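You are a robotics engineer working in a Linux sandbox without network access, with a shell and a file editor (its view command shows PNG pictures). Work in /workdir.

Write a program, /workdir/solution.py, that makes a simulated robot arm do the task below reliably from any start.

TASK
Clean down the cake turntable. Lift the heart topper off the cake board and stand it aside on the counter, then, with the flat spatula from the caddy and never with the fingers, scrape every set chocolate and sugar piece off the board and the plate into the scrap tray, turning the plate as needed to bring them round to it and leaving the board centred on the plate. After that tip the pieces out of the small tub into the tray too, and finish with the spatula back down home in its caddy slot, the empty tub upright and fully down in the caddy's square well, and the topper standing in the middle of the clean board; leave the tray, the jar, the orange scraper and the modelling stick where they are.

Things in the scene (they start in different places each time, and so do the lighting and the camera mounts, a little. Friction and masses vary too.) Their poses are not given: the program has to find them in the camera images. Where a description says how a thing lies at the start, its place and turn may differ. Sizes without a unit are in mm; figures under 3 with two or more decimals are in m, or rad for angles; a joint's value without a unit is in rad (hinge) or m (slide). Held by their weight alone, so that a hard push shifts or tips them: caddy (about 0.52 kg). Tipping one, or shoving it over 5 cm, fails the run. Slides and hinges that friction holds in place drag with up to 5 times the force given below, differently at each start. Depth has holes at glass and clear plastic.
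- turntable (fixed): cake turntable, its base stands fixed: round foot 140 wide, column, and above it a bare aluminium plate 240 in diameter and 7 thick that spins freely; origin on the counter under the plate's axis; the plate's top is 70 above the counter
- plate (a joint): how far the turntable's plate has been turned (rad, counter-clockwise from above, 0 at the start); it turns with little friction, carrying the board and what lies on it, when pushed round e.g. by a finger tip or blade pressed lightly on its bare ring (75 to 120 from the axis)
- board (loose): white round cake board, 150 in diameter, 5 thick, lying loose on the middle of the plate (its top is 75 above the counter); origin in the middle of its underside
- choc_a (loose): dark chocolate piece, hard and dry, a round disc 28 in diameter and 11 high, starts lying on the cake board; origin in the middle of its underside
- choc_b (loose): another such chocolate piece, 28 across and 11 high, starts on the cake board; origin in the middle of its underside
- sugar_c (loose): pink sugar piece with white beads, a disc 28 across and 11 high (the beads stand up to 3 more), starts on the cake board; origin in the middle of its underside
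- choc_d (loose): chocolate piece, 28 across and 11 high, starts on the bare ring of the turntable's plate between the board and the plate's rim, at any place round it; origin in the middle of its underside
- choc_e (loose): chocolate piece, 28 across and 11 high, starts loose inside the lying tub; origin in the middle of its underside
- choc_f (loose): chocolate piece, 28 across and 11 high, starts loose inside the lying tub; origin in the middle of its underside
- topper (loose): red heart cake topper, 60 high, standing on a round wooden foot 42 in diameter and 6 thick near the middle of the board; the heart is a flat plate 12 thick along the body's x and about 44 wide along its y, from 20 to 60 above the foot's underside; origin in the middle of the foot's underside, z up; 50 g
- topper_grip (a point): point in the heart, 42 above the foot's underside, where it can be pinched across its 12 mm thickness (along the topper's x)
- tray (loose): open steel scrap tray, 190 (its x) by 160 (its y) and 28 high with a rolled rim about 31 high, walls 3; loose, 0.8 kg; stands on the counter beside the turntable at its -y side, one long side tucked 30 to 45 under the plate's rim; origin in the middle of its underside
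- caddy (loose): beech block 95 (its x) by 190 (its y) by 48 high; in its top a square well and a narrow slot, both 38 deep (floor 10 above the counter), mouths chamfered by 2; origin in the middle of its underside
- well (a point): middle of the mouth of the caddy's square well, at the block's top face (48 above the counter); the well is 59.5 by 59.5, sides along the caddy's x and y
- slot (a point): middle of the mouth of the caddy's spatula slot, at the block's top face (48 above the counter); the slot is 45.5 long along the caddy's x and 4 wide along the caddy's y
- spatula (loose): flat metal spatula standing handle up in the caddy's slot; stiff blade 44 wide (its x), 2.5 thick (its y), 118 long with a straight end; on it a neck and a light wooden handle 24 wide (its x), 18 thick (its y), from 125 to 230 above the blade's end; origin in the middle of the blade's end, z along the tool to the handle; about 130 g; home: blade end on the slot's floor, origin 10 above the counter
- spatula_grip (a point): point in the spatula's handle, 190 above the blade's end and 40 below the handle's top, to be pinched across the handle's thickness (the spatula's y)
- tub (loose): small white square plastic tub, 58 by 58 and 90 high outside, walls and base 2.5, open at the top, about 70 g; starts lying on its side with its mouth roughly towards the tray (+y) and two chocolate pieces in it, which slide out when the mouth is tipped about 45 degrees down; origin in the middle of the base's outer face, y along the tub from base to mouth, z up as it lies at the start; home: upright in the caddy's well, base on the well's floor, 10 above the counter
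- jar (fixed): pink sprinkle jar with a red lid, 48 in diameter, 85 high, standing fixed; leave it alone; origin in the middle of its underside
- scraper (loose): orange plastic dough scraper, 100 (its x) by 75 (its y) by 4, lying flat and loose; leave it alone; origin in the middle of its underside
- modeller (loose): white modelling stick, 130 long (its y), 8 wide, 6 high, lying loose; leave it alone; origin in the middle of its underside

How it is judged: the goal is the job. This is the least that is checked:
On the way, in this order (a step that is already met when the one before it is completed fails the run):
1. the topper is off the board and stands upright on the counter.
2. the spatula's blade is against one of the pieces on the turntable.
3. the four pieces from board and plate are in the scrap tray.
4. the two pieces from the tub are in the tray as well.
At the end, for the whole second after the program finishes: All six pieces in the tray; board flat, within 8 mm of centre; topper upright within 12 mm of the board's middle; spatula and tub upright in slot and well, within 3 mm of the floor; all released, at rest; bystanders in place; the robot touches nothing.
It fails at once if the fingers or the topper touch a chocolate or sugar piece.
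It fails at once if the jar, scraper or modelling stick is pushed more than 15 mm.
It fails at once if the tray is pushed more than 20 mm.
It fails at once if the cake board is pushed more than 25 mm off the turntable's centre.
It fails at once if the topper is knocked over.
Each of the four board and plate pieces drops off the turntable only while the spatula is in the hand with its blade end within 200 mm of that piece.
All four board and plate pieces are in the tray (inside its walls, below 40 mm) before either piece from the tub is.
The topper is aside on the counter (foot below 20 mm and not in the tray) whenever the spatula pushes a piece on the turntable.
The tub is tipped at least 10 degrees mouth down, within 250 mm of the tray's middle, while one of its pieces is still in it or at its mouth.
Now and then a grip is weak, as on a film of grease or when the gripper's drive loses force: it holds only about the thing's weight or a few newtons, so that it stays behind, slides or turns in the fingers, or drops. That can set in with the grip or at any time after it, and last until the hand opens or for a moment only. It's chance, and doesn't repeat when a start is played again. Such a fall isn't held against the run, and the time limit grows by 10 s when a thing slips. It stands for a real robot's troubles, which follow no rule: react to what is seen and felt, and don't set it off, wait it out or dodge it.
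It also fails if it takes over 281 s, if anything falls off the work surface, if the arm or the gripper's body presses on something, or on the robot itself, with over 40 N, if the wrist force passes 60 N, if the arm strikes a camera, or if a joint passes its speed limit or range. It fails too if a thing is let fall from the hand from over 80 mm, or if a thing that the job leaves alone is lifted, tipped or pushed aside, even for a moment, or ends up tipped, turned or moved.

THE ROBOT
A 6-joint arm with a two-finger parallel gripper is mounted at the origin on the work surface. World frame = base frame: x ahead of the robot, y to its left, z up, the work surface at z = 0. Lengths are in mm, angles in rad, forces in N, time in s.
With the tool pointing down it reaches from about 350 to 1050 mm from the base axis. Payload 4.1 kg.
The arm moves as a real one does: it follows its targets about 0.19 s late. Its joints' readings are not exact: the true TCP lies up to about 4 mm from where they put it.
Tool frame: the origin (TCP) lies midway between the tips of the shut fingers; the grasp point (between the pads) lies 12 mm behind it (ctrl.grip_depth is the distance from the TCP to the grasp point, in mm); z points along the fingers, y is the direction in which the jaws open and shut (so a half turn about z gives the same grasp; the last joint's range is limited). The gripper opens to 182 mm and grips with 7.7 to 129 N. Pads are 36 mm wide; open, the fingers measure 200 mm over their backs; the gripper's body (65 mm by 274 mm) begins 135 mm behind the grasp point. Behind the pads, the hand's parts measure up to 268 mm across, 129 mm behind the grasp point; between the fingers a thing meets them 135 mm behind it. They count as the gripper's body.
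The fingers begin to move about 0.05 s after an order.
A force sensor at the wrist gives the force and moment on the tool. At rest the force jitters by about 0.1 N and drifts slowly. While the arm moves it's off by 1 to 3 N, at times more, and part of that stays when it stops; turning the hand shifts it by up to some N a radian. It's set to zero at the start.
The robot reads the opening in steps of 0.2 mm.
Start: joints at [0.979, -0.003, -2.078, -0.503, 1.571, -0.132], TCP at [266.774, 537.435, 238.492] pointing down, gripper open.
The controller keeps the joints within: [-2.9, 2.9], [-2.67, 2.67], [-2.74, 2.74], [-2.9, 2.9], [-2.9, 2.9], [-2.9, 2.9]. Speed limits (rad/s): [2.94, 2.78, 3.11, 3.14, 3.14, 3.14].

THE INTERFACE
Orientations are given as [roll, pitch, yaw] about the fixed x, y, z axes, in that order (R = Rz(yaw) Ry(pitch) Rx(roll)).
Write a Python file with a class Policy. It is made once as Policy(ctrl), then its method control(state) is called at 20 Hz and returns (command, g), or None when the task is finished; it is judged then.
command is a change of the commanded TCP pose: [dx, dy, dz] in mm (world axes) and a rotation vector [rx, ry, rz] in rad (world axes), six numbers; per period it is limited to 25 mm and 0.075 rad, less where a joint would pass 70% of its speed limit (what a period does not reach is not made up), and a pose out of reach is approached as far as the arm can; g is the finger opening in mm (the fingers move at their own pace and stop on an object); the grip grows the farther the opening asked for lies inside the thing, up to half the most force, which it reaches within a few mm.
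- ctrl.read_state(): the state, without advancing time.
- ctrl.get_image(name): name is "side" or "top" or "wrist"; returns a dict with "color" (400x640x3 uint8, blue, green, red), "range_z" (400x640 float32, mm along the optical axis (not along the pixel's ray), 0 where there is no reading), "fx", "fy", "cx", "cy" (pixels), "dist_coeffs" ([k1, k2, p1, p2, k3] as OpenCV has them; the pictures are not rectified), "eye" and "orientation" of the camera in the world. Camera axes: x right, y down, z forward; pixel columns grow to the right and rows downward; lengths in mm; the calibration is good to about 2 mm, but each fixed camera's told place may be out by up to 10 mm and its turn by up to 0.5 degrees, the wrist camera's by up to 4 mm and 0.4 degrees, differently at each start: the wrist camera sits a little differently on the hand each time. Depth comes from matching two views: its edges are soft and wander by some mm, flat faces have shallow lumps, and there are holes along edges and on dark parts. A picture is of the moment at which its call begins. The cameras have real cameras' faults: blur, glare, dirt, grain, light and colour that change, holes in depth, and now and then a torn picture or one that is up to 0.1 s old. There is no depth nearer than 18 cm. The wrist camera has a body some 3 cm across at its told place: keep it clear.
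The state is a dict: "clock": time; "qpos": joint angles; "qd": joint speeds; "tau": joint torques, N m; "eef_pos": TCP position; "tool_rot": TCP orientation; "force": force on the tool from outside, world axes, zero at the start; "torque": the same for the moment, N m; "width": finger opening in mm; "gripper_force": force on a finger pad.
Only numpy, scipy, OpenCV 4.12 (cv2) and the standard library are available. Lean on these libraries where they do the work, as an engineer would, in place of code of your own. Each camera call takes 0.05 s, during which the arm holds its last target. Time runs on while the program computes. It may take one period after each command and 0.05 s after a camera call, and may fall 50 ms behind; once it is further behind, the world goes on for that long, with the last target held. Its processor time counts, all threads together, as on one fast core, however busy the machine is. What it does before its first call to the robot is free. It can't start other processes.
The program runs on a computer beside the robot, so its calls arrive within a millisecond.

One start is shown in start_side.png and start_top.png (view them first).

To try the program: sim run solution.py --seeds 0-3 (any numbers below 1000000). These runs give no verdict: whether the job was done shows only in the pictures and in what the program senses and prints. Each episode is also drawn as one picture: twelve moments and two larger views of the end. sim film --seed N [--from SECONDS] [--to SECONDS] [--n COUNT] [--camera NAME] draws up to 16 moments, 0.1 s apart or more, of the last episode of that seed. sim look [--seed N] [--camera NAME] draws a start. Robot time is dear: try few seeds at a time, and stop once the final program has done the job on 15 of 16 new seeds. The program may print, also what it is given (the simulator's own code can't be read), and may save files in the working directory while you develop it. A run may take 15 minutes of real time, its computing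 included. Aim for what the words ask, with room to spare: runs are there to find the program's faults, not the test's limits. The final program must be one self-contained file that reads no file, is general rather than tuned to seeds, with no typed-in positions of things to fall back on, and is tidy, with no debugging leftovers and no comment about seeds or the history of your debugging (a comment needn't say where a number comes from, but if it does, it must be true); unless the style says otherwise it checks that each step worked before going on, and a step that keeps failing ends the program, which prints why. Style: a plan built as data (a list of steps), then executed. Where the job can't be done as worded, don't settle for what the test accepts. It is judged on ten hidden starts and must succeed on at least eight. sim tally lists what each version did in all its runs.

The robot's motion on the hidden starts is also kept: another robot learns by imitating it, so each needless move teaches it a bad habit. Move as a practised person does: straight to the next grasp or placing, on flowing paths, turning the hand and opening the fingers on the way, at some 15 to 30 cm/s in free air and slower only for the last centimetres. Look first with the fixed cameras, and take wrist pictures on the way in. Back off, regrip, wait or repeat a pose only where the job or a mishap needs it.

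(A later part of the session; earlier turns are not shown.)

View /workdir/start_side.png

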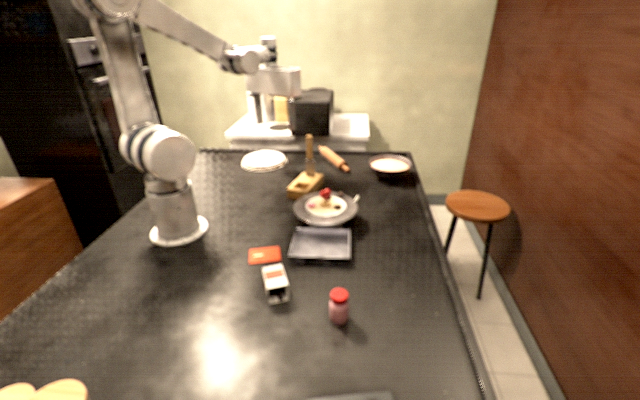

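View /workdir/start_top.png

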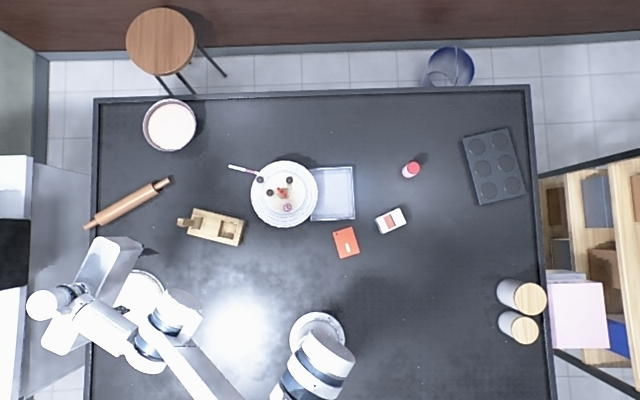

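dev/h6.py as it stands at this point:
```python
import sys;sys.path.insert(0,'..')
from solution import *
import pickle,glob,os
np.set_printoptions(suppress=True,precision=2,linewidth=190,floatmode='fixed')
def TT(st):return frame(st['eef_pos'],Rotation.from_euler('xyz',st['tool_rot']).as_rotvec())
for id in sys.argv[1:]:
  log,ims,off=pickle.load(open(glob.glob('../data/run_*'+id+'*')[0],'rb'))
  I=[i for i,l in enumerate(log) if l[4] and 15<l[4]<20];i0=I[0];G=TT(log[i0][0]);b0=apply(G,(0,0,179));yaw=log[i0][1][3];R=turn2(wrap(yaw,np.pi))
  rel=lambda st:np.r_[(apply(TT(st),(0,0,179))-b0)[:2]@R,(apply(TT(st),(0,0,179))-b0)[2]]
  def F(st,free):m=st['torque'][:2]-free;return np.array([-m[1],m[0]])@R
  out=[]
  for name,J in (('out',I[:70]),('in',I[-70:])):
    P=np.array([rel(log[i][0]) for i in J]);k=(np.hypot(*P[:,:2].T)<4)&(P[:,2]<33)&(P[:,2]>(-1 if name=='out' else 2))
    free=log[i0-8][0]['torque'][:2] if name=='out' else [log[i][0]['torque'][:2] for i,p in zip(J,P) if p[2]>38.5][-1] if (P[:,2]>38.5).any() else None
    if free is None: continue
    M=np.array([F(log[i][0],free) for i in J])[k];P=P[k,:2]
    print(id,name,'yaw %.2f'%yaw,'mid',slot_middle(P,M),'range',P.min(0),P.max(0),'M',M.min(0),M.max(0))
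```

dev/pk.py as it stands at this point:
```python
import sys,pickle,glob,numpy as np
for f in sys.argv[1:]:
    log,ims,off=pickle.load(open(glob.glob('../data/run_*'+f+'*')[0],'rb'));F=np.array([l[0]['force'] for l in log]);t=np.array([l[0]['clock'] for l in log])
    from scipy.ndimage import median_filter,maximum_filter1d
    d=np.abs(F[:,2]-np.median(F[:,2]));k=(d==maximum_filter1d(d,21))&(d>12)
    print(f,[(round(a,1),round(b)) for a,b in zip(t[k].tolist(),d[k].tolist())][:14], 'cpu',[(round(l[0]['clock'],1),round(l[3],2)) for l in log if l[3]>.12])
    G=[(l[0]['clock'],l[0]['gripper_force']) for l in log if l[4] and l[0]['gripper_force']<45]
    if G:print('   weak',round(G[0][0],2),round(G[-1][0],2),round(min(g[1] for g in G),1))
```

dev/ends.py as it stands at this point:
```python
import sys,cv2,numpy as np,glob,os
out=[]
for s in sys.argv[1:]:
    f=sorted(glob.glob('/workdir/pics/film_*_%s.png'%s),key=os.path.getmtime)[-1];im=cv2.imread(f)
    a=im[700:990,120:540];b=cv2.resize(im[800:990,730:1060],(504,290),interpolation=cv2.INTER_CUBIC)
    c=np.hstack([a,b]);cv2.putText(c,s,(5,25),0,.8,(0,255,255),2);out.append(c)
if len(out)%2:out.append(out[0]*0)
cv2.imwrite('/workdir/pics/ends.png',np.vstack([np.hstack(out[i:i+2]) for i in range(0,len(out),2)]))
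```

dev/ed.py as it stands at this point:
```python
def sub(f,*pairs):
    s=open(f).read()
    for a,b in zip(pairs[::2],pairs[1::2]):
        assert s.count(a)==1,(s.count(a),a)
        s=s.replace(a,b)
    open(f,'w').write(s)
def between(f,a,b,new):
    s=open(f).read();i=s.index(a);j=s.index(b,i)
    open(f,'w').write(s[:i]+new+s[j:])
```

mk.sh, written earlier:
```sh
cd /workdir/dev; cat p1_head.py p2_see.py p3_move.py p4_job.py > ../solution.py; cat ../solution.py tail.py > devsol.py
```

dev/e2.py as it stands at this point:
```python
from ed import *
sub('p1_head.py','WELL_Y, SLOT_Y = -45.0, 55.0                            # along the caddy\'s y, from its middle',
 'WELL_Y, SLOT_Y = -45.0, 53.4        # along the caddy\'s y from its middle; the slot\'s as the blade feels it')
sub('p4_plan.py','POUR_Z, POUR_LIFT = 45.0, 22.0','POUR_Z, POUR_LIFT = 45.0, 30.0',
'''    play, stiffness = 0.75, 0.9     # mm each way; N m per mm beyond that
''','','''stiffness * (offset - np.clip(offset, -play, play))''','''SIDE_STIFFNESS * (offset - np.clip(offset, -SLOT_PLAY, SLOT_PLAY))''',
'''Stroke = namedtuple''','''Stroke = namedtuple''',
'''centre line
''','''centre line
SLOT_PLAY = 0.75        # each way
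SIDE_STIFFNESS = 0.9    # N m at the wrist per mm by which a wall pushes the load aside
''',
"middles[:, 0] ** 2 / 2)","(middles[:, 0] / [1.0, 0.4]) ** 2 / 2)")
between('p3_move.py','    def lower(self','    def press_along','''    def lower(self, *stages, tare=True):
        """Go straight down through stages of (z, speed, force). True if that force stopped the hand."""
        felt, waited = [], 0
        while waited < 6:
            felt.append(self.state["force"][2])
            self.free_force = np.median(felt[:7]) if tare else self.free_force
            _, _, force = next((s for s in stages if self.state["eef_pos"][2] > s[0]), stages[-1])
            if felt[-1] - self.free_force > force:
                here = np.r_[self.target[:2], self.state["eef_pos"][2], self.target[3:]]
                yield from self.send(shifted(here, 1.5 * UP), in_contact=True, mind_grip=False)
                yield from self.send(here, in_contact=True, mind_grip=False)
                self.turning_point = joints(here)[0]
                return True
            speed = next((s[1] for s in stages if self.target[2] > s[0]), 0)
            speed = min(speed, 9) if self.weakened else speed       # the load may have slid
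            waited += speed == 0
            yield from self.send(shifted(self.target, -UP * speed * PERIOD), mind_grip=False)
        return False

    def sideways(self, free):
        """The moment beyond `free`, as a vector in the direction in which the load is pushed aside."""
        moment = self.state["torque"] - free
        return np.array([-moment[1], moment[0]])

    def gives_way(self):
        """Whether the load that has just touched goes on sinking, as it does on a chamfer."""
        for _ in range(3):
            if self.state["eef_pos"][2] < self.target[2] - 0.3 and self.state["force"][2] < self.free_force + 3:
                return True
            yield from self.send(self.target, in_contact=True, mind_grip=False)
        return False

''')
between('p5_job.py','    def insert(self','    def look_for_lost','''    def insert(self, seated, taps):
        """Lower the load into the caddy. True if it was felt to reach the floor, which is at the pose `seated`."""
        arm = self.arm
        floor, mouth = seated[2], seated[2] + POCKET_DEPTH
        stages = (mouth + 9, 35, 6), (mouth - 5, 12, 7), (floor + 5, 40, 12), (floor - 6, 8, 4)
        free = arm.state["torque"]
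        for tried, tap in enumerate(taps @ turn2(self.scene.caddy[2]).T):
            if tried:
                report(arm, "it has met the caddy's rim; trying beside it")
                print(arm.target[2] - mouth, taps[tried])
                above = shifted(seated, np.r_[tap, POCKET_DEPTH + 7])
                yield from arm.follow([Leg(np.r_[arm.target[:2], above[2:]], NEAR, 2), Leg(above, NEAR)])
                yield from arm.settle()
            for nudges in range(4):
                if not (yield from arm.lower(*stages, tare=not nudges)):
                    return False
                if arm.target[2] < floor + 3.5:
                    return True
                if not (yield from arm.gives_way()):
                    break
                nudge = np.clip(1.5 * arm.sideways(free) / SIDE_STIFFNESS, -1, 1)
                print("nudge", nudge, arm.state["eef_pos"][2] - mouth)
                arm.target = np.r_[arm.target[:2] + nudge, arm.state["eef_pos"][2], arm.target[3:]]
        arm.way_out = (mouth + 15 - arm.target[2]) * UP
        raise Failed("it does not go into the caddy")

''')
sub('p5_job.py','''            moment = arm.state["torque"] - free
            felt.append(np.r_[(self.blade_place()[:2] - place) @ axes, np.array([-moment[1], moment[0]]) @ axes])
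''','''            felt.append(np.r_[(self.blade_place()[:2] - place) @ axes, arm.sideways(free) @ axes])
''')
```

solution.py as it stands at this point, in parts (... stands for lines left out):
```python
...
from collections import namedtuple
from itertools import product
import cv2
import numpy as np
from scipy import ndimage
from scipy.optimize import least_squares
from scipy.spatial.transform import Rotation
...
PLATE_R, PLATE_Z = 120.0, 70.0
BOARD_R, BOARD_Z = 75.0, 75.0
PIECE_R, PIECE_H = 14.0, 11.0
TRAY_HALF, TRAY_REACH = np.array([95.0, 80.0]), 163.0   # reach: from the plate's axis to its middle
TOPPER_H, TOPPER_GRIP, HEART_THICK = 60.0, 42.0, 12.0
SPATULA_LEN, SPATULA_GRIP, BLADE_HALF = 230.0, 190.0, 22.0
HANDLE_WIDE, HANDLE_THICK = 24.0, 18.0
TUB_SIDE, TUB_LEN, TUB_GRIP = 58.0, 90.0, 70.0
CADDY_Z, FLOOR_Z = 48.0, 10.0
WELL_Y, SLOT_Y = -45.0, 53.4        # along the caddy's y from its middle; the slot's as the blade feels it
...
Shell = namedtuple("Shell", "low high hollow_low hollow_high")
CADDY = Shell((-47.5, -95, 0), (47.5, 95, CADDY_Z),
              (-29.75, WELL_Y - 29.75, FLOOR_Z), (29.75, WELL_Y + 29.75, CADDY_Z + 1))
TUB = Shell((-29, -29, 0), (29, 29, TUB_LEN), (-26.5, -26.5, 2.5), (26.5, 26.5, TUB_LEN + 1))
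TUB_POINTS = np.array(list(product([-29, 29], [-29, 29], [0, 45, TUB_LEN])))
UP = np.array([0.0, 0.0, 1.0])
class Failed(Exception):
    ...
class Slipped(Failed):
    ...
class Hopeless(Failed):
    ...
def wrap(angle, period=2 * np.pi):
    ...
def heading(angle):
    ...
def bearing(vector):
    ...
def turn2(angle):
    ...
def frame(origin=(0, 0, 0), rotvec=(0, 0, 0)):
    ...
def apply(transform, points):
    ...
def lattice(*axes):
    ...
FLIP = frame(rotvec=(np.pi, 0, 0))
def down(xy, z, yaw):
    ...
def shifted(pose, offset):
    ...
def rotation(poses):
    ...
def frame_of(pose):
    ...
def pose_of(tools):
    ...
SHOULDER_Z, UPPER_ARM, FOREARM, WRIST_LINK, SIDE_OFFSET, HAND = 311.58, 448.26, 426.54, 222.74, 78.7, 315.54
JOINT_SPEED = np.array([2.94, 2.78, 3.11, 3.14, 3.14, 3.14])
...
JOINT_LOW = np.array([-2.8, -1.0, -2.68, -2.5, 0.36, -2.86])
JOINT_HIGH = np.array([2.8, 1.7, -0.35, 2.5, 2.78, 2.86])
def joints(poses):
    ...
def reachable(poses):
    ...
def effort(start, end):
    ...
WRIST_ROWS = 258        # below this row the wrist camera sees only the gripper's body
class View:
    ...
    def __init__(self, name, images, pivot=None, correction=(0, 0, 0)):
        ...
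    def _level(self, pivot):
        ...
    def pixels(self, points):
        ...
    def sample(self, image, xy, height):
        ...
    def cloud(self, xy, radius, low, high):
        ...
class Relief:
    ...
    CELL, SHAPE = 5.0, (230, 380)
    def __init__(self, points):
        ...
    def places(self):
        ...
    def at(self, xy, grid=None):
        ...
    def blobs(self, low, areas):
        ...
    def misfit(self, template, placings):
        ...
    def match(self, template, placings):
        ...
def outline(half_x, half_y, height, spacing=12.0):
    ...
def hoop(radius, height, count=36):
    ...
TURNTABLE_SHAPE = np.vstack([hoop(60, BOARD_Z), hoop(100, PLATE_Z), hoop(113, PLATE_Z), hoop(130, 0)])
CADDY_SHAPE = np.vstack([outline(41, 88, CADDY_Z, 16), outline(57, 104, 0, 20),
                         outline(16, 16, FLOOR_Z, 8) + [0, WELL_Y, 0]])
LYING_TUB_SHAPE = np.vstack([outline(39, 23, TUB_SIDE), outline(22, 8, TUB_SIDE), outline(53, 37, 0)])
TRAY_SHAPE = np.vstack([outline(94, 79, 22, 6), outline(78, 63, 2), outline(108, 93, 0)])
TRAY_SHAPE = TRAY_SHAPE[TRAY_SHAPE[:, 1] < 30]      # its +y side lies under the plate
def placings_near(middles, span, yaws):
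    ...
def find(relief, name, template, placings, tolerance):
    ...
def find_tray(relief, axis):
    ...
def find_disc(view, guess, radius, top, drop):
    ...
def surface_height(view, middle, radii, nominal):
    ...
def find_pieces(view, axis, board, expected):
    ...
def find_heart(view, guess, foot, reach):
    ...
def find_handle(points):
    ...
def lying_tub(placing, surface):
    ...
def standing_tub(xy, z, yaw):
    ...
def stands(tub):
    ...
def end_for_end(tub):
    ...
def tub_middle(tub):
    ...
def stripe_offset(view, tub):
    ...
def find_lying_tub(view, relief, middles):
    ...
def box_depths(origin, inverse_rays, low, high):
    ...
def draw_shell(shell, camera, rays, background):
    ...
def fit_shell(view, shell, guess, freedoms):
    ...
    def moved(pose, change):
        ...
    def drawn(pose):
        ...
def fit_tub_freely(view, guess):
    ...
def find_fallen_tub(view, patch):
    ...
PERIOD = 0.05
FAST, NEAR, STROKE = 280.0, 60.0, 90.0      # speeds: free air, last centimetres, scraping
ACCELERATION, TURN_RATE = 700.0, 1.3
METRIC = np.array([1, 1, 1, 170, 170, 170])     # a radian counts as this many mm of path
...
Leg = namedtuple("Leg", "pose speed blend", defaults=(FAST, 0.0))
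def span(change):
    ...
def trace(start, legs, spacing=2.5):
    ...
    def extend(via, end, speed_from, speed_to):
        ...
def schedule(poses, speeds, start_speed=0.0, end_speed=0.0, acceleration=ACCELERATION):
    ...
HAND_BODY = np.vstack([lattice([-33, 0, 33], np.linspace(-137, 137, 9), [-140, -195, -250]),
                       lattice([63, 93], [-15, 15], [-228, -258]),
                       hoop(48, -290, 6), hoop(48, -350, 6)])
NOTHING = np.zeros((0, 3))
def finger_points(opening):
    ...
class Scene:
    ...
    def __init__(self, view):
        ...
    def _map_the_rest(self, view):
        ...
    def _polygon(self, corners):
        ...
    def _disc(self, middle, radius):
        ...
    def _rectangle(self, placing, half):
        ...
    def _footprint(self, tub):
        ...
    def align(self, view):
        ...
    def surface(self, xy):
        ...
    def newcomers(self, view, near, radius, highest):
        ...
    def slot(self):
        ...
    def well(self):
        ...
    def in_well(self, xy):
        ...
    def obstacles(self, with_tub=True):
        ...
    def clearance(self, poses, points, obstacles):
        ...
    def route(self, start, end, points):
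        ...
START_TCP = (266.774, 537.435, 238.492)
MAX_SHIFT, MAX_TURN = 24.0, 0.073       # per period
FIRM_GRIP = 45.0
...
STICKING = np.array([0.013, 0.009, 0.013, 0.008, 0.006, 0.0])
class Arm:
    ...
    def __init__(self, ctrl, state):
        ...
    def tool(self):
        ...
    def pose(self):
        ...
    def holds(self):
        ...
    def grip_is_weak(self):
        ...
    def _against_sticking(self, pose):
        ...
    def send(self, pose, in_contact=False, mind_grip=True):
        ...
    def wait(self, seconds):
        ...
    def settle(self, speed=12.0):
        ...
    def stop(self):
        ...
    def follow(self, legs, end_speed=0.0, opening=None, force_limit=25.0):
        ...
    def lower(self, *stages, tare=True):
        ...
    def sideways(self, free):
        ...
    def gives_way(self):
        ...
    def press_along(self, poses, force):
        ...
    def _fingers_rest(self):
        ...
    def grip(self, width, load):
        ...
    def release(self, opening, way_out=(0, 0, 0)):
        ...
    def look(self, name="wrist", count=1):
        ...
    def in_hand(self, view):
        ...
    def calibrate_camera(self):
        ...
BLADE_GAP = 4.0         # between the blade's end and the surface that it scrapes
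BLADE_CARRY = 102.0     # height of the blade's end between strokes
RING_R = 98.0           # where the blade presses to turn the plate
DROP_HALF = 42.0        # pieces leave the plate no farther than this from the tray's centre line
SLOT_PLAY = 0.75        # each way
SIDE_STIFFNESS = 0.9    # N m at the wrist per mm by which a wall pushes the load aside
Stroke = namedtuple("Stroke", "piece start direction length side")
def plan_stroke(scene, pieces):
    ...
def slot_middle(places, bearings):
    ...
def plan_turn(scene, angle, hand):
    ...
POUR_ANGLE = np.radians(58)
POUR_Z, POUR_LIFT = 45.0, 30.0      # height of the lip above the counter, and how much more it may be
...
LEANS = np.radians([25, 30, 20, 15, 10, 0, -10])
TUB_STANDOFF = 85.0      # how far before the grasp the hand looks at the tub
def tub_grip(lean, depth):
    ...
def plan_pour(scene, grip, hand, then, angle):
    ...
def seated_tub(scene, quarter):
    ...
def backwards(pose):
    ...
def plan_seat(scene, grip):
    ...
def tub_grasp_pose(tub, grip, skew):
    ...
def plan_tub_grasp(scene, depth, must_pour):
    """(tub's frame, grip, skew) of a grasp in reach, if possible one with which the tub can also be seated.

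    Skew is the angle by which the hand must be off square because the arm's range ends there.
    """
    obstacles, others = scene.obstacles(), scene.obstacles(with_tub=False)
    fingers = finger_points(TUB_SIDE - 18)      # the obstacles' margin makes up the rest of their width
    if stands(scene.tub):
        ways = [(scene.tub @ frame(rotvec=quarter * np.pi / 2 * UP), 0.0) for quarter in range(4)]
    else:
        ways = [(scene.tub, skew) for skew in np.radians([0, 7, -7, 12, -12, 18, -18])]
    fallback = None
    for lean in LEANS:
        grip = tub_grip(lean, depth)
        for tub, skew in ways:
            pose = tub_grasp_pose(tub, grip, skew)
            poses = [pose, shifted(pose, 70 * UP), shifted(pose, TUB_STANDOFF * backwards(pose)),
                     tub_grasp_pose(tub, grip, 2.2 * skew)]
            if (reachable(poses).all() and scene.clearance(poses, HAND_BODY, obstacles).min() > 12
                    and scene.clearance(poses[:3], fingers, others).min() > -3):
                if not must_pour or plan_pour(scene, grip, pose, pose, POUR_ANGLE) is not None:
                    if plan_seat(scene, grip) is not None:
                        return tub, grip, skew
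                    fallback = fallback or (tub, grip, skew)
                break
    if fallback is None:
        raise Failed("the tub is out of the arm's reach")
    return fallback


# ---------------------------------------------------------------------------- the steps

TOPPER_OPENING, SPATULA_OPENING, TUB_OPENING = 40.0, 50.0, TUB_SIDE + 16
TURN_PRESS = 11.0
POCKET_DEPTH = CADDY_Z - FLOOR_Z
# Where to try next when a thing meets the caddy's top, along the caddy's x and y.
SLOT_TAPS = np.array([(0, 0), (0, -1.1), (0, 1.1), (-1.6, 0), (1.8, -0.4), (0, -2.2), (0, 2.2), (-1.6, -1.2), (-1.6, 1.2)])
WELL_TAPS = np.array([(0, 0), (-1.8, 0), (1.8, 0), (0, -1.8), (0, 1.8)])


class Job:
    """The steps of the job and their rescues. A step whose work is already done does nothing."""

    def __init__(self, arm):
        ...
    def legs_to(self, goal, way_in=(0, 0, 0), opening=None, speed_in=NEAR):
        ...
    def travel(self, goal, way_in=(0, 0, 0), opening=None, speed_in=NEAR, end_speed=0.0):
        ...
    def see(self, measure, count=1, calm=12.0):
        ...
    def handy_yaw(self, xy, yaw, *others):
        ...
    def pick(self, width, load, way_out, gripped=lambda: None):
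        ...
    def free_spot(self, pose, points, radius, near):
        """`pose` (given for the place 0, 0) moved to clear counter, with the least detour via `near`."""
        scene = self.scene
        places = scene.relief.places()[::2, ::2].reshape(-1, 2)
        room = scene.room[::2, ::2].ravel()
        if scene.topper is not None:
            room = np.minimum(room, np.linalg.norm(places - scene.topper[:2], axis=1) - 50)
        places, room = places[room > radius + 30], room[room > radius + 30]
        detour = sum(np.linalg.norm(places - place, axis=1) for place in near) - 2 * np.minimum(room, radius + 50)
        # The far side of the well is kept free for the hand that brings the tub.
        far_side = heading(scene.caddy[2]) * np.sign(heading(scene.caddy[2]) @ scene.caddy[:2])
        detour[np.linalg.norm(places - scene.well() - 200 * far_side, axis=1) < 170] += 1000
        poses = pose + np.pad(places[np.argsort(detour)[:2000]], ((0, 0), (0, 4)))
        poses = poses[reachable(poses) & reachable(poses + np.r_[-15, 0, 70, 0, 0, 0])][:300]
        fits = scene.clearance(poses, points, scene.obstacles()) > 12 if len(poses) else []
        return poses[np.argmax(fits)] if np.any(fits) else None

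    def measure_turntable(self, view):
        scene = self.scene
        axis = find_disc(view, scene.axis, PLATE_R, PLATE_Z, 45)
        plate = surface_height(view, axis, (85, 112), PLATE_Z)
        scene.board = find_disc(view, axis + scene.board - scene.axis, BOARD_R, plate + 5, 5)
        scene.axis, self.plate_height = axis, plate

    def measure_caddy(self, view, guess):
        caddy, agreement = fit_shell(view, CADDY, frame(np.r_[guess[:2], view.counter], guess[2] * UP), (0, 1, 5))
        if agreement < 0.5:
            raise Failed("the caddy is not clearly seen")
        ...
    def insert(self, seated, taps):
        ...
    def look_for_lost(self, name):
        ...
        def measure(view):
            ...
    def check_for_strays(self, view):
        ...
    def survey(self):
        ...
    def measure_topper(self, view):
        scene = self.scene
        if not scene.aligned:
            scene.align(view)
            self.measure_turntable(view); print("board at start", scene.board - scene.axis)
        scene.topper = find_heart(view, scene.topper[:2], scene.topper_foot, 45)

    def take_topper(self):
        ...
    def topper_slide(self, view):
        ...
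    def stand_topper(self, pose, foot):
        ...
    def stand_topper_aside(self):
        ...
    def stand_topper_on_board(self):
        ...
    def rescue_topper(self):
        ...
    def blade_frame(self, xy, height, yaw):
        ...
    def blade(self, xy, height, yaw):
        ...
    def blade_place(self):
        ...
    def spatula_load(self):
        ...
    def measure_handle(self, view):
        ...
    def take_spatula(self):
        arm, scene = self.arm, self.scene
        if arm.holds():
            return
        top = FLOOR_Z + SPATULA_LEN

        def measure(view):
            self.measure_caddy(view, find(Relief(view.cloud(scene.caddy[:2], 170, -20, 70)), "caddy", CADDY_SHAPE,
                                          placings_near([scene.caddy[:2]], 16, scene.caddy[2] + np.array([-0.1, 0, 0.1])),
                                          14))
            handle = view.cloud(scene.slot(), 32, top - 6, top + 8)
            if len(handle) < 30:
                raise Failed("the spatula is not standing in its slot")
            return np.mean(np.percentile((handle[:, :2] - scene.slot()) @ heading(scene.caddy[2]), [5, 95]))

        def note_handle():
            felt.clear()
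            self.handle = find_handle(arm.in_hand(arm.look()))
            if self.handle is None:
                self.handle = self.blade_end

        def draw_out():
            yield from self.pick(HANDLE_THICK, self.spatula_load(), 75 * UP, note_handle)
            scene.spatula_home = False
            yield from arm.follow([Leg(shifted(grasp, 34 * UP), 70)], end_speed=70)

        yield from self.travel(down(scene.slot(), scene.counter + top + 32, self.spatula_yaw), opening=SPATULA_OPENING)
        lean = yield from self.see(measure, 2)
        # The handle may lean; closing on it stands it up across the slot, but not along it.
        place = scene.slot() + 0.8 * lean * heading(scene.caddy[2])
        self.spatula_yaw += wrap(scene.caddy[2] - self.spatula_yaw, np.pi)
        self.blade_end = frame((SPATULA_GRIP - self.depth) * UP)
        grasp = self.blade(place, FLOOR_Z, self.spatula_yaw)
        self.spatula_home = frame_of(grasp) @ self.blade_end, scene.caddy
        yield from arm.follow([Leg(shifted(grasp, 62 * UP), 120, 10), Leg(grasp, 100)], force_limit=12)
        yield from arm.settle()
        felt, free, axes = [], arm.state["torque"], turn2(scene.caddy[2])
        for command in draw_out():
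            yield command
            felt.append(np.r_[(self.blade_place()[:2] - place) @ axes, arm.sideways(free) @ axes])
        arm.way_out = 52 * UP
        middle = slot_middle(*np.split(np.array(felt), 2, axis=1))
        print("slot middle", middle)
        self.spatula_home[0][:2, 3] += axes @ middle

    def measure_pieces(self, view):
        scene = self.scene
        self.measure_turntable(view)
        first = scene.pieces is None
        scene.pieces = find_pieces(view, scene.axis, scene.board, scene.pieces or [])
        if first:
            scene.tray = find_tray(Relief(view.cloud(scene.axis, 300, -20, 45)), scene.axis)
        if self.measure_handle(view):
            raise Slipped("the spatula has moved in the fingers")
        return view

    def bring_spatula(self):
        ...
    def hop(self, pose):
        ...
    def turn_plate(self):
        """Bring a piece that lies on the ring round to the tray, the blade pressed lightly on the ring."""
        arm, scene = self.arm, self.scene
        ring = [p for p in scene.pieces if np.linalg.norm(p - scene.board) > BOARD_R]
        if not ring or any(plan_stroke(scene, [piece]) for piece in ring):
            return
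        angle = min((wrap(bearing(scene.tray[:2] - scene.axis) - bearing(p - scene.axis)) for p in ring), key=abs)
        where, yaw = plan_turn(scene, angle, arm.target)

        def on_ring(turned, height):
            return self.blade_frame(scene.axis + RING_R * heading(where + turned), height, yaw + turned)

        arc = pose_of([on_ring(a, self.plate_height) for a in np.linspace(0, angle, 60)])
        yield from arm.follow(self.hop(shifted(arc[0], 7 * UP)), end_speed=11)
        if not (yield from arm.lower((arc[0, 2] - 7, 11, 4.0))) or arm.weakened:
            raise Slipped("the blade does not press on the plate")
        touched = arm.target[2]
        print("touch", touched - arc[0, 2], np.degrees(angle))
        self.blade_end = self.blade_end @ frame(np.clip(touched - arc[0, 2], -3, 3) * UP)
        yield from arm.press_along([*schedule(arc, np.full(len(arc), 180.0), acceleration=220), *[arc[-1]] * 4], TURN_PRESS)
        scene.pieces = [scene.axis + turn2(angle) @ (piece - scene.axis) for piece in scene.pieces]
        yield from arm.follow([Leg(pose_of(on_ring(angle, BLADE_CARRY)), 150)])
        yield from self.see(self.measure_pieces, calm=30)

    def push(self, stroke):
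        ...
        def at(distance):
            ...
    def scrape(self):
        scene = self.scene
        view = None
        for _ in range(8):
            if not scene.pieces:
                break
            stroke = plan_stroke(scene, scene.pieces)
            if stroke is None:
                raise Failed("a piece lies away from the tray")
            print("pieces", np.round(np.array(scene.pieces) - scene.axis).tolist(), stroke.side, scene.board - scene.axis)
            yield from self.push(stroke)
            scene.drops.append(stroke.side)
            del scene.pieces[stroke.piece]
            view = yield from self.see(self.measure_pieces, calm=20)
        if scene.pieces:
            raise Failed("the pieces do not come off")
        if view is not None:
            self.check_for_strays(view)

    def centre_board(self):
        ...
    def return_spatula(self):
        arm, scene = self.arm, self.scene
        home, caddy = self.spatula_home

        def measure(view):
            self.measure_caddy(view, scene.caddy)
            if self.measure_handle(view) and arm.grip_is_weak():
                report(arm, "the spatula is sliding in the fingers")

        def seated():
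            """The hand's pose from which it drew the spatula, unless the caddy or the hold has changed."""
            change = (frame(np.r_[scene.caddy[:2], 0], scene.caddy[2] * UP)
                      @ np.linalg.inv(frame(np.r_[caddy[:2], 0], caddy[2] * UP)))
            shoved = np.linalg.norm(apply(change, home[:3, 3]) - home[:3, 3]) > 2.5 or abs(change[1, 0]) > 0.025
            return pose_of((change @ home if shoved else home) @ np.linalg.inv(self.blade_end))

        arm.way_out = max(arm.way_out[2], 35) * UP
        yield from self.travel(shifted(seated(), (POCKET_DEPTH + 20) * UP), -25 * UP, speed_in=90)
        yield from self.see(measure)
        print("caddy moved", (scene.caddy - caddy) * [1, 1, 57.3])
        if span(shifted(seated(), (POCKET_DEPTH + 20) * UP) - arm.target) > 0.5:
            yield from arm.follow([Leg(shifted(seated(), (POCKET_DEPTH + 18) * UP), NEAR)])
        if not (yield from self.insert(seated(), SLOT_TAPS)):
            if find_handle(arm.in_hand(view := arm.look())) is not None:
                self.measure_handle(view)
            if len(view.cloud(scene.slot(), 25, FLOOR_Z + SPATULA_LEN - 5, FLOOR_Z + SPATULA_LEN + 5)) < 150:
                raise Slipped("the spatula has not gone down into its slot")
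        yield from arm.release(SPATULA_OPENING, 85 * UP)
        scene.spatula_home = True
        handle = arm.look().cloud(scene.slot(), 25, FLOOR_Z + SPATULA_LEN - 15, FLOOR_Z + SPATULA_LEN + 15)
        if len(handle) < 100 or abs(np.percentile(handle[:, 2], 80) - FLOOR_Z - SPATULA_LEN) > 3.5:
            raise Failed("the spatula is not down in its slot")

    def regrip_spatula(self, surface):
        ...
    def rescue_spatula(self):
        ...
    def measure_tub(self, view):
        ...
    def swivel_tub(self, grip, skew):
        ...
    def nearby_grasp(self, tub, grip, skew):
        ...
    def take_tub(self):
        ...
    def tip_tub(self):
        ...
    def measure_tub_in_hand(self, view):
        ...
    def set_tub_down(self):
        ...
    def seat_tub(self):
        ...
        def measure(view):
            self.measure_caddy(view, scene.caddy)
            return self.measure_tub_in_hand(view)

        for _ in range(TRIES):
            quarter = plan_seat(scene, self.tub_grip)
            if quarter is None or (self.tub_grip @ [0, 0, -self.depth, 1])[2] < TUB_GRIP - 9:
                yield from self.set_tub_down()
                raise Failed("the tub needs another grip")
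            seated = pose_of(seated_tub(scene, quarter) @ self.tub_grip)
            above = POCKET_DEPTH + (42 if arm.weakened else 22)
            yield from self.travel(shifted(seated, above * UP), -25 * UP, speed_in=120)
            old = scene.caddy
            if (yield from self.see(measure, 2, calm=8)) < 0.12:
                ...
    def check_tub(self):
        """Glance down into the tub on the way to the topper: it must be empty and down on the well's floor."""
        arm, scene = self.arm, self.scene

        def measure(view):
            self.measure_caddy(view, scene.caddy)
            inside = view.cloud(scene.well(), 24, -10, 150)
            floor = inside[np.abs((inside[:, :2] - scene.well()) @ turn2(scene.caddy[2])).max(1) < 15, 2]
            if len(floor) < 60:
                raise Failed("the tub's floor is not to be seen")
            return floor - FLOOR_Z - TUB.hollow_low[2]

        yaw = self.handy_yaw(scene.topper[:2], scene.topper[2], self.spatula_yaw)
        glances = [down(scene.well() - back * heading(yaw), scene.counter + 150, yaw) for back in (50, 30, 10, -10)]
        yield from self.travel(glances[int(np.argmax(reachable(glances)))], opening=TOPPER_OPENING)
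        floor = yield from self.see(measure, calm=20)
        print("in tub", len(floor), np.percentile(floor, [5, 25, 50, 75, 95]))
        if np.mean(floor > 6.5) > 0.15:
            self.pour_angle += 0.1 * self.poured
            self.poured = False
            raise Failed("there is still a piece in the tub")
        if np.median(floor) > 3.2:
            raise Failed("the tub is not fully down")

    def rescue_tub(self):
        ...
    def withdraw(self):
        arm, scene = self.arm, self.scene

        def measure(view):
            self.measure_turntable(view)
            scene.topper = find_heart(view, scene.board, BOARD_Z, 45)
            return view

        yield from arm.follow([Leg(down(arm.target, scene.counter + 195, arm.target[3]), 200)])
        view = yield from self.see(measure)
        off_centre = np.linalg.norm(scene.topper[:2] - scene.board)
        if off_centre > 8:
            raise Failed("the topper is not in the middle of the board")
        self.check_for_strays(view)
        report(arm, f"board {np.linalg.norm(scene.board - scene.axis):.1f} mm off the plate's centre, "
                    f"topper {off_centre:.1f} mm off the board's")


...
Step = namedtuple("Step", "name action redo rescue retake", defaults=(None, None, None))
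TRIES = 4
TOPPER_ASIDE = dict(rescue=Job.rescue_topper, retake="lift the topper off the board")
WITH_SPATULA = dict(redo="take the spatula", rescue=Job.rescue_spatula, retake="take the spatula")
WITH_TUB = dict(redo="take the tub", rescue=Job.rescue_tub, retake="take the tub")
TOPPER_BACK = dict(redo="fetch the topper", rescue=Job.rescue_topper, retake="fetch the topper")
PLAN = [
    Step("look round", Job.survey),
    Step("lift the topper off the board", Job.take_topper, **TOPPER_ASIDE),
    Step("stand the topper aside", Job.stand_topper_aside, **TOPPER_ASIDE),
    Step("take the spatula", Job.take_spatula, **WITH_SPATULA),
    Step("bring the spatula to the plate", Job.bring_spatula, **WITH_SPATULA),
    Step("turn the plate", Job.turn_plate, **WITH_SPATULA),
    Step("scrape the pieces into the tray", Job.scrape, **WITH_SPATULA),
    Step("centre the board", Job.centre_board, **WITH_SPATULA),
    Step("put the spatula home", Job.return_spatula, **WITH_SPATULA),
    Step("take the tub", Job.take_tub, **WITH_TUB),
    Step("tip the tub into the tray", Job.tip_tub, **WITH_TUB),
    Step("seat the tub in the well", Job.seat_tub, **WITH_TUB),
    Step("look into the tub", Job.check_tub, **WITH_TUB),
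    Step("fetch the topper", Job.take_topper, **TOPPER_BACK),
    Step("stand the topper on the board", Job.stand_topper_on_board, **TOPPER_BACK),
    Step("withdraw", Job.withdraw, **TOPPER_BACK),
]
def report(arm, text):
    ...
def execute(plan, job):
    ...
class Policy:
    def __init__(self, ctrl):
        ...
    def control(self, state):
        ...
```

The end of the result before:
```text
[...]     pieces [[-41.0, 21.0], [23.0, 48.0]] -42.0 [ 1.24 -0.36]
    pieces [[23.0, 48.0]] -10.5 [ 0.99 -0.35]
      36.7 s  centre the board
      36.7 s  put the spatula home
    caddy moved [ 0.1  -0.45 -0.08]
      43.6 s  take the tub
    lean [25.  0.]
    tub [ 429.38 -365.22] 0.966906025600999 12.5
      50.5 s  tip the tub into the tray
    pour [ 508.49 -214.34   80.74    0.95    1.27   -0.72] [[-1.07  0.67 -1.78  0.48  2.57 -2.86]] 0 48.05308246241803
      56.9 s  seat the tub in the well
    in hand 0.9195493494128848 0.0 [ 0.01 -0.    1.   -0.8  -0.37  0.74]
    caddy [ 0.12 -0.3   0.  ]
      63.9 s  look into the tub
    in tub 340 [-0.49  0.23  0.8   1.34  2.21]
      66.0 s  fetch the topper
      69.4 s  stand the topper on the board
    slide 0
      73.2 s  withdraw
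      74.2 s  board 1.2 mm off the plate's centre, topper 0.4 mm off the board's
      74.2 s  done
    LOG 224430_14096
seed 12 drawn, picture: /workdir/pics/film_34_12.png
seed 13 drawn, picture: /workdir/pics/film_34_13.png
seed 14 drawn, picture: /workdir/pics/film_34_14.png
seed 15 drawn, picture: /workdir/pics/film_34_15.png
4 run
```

```bash
cd /workdir/dev; sim tally | tail -2; python h6.py 14091 14093 14098 14096; python pk.py 14091 14093 14098 14096; python ends.py 12 13 14 15; cat > t10.py <<'EOF'
import pickle,glob,sys,time,numpy as np
sys.path.insert(0,'..')
from solution import *
np.set_printoptions(suppress=True,precision=2,linewidth=200)
def f(i): k=dict(i);k['range_z']=i['range_z'].astype(np.float32);return k
for id in sys.argv[1:]:
  log,ims,off=pickle.load(open(glob.glob('../data/run_*'+id+'*')[0],'rb'))
  sc=Scene(View('top',[f(i) for n,s,i in ims if n=='top'][:4]));sc.topper=None;sc.pieces=[]
  print(id,tub_middle(sc.tub),np.degrees(bearing(sc.tub[:2,2])))
  for lean in LEANS:
    g=tub_grip(lean,12);p=tub_grasp_pose(sc.tub,g,0);P=[p,shifted(p,70*UP),shifted(p,85*backwards(p))]
    print('  lean %.0f'%np.degrees(lean),joints(p)[0],reachable(P),plan_pour(sc,g,p,p,POUR_ANGLE) is not None,plan_seat(sc,g))
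EOF
python t10.py 7348 14091 14093 14098
```

View /workdir/pics/ends.png

```text
version 15, dev/devsol.py: 4 runs, on seeds 12-15; peak wrist force 27 N, highest fall 40 mm, largest shift of a thing to be left alone 0 mm
The program as it stands hasn't run.
14091 out yaw -0.09 mid [0.01 0.09] range [-1.20 -0.73] [0.23 0.21] M [-0.03 -0.14] [0.48 0.33]
14091 in yaw -0.09 mid [-0.06  0.07] range [-0.52 -0.09] [0.38 0.49] M [-0.01 -0.06] [0.02 0.02]
14093 out yaw 0.08 mid [-0.05  0.08] range [-1.31 -0.43] [0.26 0.10] M [-0.02 -0.07] [0.49 0.23]
14093 in yaw 0.08 mid [-0.05  0.77] range [-0.55 -0.32] [ 0.44 -0.08] M [-0.06  0.00] [0.02 0.50]
14098 out yaw -0.02 mid [-0.11  0.15] range [-0.96 -0.77] [0.20 0.18] M [-0.01 -0.02] [0.18 0.71]
14098 in yaw -0.02 mid [-0.21  0.04] range [-0.66 -0.28] [0.20 0.44] M [-0.02 -0.03] [0.02 0.01]
14096 out yaw -0.20 mid [-0.31  0.22] range [-1.08 -1.09] [0.01 0.00] M [-0.02 -0.01] [0.41 0.86]
14096 in yaw -0.20 mid [-0.51  0.10] range [-0.90 -0.15] [-0.25  0.60] M [-0.02 -0.04] [ 0.03 -0.00]
14091 [(19.2, 24), (62.1, 17)] cpu [(0.1, 0.79), (11.3, 0.12), (15.4, 0.14), (35.2, 0.16), (46.4, 0.14), (49.6, 0.14)]
14093 [(9.3, 14), (19.7, 14), (20.3, 29), (51.4, 15), (64.5, 16)] cpu [(0.1, 1.06), (11.9, 0.15), (23.7, 0.13), (43.3, 0.13), (48.2, 0.13), (61.3, 0.15)]
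   weak 69.73 69.88 29.2
14098 [(18.9, 24), (64.7, 21)] cpu [(0.1, 0.89), (11.7, 0.22), (22.0, 0.14), (35.9, 0.16), (42.8, 0.14), (47.8, 0.13), (48.8, 0.14), (51.9, 0.14)]
14096 [(5.8, 14), (9.4, 13), (20.3, 30), (22.0, 14), (63.5, 13), (72.9, 12)] cpu [(0.1, 1.28), (12.2, 0.18), (17.0, 0.15), (36.7, 0.15), (43.6, 0.14), (48.5, 0.13), (60.3, 0.16)]
   weak 5.02 5.17 13.6
7348 [ 421.48 -314.7 ] -60.824778612788805
  lean 25 [-0.85  0.42 -2.01 -0.43  1.66 -2.95] [False False False] True 0
  lean 30 [-0.86  0.46 -1.92 -0.3   1.67 -2.97] [False False False] False 0
  lean 20 [-0.85  0.38 -2.09 -0.57  1.64 -2.94] [False False False] True 0
  lean 15 [-0.84  0.36 -2.17 -0.71  1.63 -2.92] [False False False] True None
  lean 10 [-0.83  0.35 -2.25 -0.86  1.61 -2.91] [False False False] True None
  lean 0 [-0.8   0.37 -2.39 -1.19  1.57 -2.88] [False False False] True None
  lean -10 [-0.78  0.46 -2.5  -1.56  1.52 -2.86] [False False  True] True None
14091 [ 419.06 -411.23] -58.41835587323928
  lean 25 [-0.93  0.53 -1.82 -0.34  1.61 -3.06] [False False False] True 0
  lean 30 [-0.94  0.58 -1.72 -0.21  1.61 -3.07] [False False False] False 0
  lean 20 [-0.93  0.49 -1.91 -0.48  1.6  -3.06] [False False False] True 0
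  lean 15 [-0.93  0.46 -2.   -0.63  1.59 -3.05] [False False False] True None
  lean 10 [-0.92  0.45 -2.08 -0.78  1.59 -3.05] [False False False] True None
  lean 0 [-0.91  0.45 -2.23 -1.11  1.57 -3.04] [False False False] True None
  lean -10 [-0.9   0.52 -2.35 -1.47  1.55 -3.03] [False False False] True None
14093 [ 531.47 -437.75] -67.5856805953325
  lean 25 [-0.87  0.68 -1.55 -0.24  1.7  -2.86] [False False False] True 0
  lean 30 [-0.88  0.73 -1.44 -0.1   1.72 -2.88] [False False False] False 0
  lean 20 [-0.86  0.64 -1.64 -0.38  1.68 -2.84] [ True  True  True] True 0
  lean 15 [-0.85  0.61 -1.73 -0.52  1.65 -2.82] [ True  True  True] True None
  lean 10 [-0.84  0.58 -1.82 -0.67  1.63 -2.81] [ True  True  True] True None
  lean 0 [-0.82  0.57 -1.97 -0.97  1.57 -2.78] [ True  True  True] True None
  lean -10 [-0.79  0.6  -2.09 -1.28  1.5  -2.76] [ True  True  True] True None
14098 [ 423.25 -236.8 ] -26.619198243478632
  lean 25 [-0.62  0.37 -2.09 -0.46  1.5   3.  ] [False False False] True 0
  lean 30 [-0.62  0.41 -2.   -0.32  1.49  3.01] [False False False] False 0
  lean 20 [-0.63  0.33 -2.18 -0.59  1.51  2.99] [False False False] True 0
  lean 15 [-0.64  0.31 -2.26 -0.74  1.53  2.98] [False False False] True 0
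  lean 10 [-0.64  0.3  -2.34 -0.89  1.54  2.96] [False False False] True 0
  lean 0 [-0.66  0.32 -2.49 -1.24  1.57  2.94] [False False False] True None
  lean -10 [-0.69  0.44 -2.61 -1.65  1.61  2.92] [False False False] True None
```

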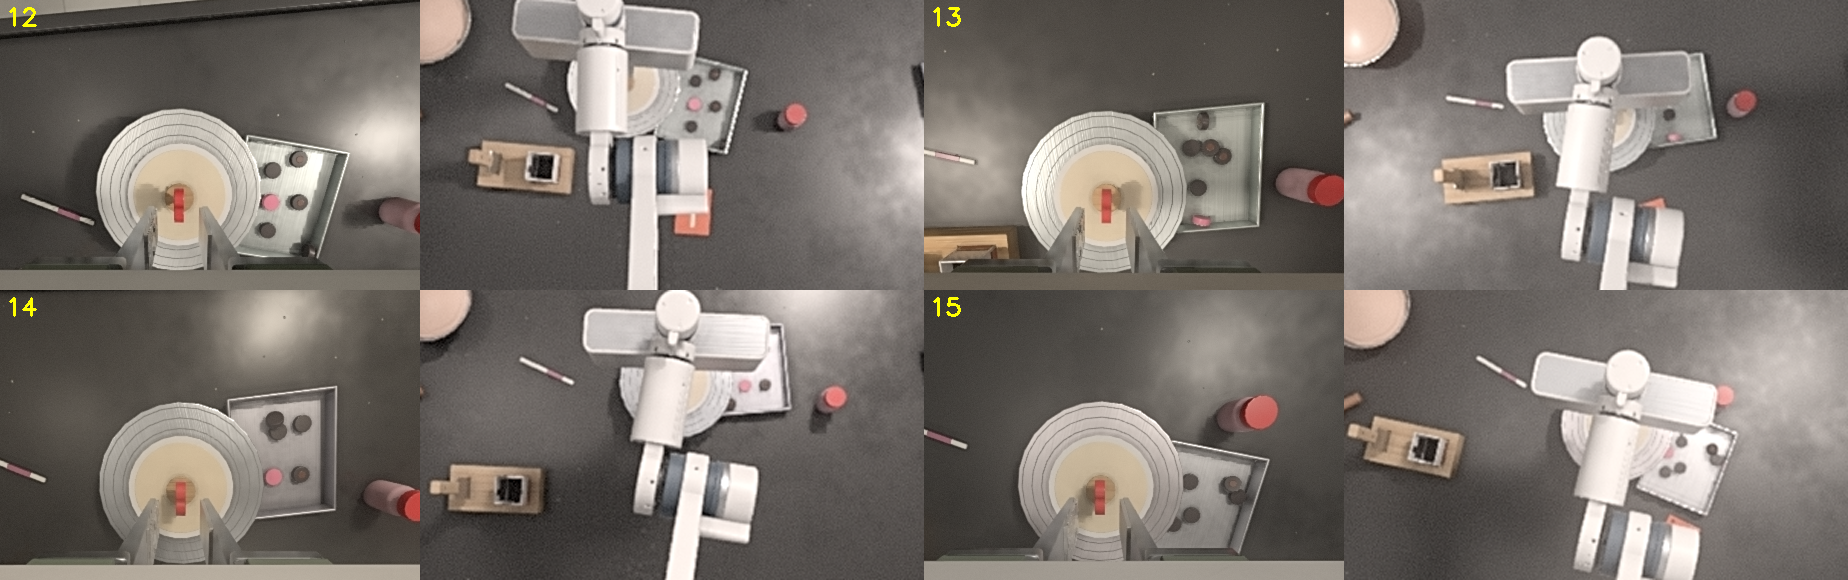

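```bash
cd /workdir/dev; cp p5_job.py p5_dbg.py.bak; cat > e5.py <<'EOF'
from ed import *
import re
between('p4_plan.py','    fallback = None\n','    if fallback is None','''    fallback, judged = None, set()
    for lean, (tub, skew) in sorted(product(LEANS, ways), key=lambda option: abs(option[1][1])):
        grip = tub_grip(lean, depth)
        pose = tub_grasp_pose(tub, grip, skew)
        poses = [pose, shifted(pose, 70 * UP), shifted(pose, TUB_STANDOFF * backwards(pose)),
                 tub_grasp_pose(tub, grip, 2.2 * skew)]
        if (lean in judged or not reachable(poses).all() or scene.clearance(poses, HAND_BODY, obstacles).min() < 12
                or scene.clearance(poses[:3], fingers, others).min() < -3):
            continue
        judged.add(lean)
        if not must_pour or plan_pour(scene, grip, pose, pose, POUR_ANGLE) is not None:
            if plan_seat(scene, grip) is not None:
                return tub, grip, skew
            fallback = fallback or (tub, grip, skew)
''')
sub('p5_job.py',
'''        scene = self.scene
        view = None
        for _ in range(8):
            if not scene.pieces:
                break
''','''        scene = self.scene

        def measure(view):
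            self.measure_pieces(view)
            if not scene.pieces:
                self.check_for_strays(view)

        for _ in range(8):
            if not scene.pieces:
                return
''',
'''            view = yield from self.see(self.measure_pieces, calm=20)
        if scene.pieces:
            raise Failed("the pieces do not come off")
        if view is not None:
            self.check_for_strays(view)
''','''            yield from self.see(measure, calm=20)
        if scene.pieces:
            raise Failed("the pieces do not come off")
''',
'''            raise Slipped("the spatula has moved in the fingers")
        return view
''','''            raise Slipped("the spatula has moved in the fingers")
''',
'''            scene.topper = find_heart(view, scene.board, BOARD_Z, 45)
            return view
''','''            scene.topper = find_heart(view, scene.board, BOARD_Z, 45)
            self.check_for_strays(view)
''',
'''        view = yield from self.see(measure)
        off_centre''','''        yield from self.see(measure)
        off_centre''',
'''        self.check_for_strays(view)
        report(arm, f"board''','''        report(arm, f"board''',
'; print("board at start", scene.board - scene.axis)','',
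'            old = scene.caddy\n','',
'''        middle = slot_middle(*np.split(np.array(felt), 2, axis=1))
        print("slot middle", middle)
        self.spatula_home[0][:2, 3] += axes @ middle
''','''        self.spatula_home[0][:2, 3] += axes @ slot_middle(*np.split(np.array(felt), 2, axis=1))
''',
'''SLOT_TAPS = np.array([(0, 0), (0, -1.1), (0, 1.1), (-1.6, 0), (1.8, -0.4), (0, -2.2), (0, 2.2), (-1.6, -1.2), (-1.6, 1.2)])''',
'''SLOT_TAPS = np.array([(0, 0), (0, -1.4), (0, 1.4), (-1.8, 0), (1.8, 0), (0, -2.8), (0, 2.8)])''',
'''            self.measure_caddy(view, find(Relief(view.cloud(scene.caddy[:2], 170, -20, 70)), "caddy", CADDY_SHAPE,
                                          placings_near([scene.caddy[:2]], 16, scene.caddy[2] + np.array([-0.1, 0, 0.1])),
                                          14))
''','''            relief = Relief(view.cloud(scene.caddy[:2], 170, -20, 70))
            placings = placings_near([scene.caddy[:2]], 16, scene.caddy[2] + np.array([-0.1, 0, 0.1]))
            self.measure_caddy(view, find(relief, "caddy", CADDY_SHAPE, placings, 14))
''',
'''        touched = arm.target[2]
        print("touch", touched - arc[0, 2], np.degrees(angle))
        self.blade_end = self.blade_end @ frame(np.clip(touched - arc[0, 2], -3, 3) * UP)
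        yield from arm.press_along([*schedule(arc, np.full(len(arc), 180.0), acceleration=220), *[arc[-1]] * 4], TURN_PRESS)
''','''        self.blade_end = self.blade_end @ frame(np.clip(arm.target[2] - arc[0, 2], -3, 3) * UP)
        timed = schedule(arc, np.full(len(arc), 180.0), acceleration=220)
        yield from arm.press_along([*timed, *[arc[-1]] * 4], TURN_PRESS)
''')
s=open('p5_job.py').read()
s=re.sub(r'(?m)^ +print\((?!f"\{arm).*\n','',s)
open('p5_job.py','w').write(s)
EOF
python e5.py; sh mk.sh; cd ..; grep -n "print(" solution.py; awk 'length>120{print FILENAME": "FNR": "length}' solution.py; python - <<'EOF'
import ast,re,collections
s=open('/workdir/solution.py').read();t=ast.parse(s)
c=collections.Counter(re.findall(r'[A-Za-z_]\w*',s))
for n in ast.walk(t):
    for name in ([n.name] if isinstance(n,(ast.FunctionDef,ast.ClassDef)) else [n.id] if isinstance(n,ast.Name) and isinstance(n.ctx,ast.Store) else [n.attr] if isinstance(n,ast.Attribute) and isinstance(n.ctx,ast.Store) else []):
        if c[name]<2:print('unused',name)
for f in ast.walk(t):
    if isinstance(f,ast.FunctionDef):
        st={n.id for n in ast.walk(f) if isinstance(n,ast.Name) and isinstance(n.ctx,ast.Store)}|{a.arg for a in f.args.args};ld={n.id for n in ast.walk(f) if isinstance(n,ast.Name) and isinstance(n.ctx,ast.Load)}
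        if st-ld-{'_','self'}:print(f.name,st-ld-{'_','self'})
EOF
grep -n "START_TCP" solution.py
```

```text
632:                 | ndimage.binary_dilation(self._footprint(self.tub), iterations=3))
652:    def _footprint(self, tub):
698:            things.append((self._footprint(self.tub), apply(self.tub, TUB_POINTS)[:, 2].max() - self.counter))
1824:    print(f"{arm.state['clock']:6.1f} s  {text}")
unused control
check_tub {'arm'}
729:START_TCP = (266.774, 537.435, 238.492)
741:        self.target = self.sent = down(START_TCP, START_TCP[2], self.pose()[3])
```

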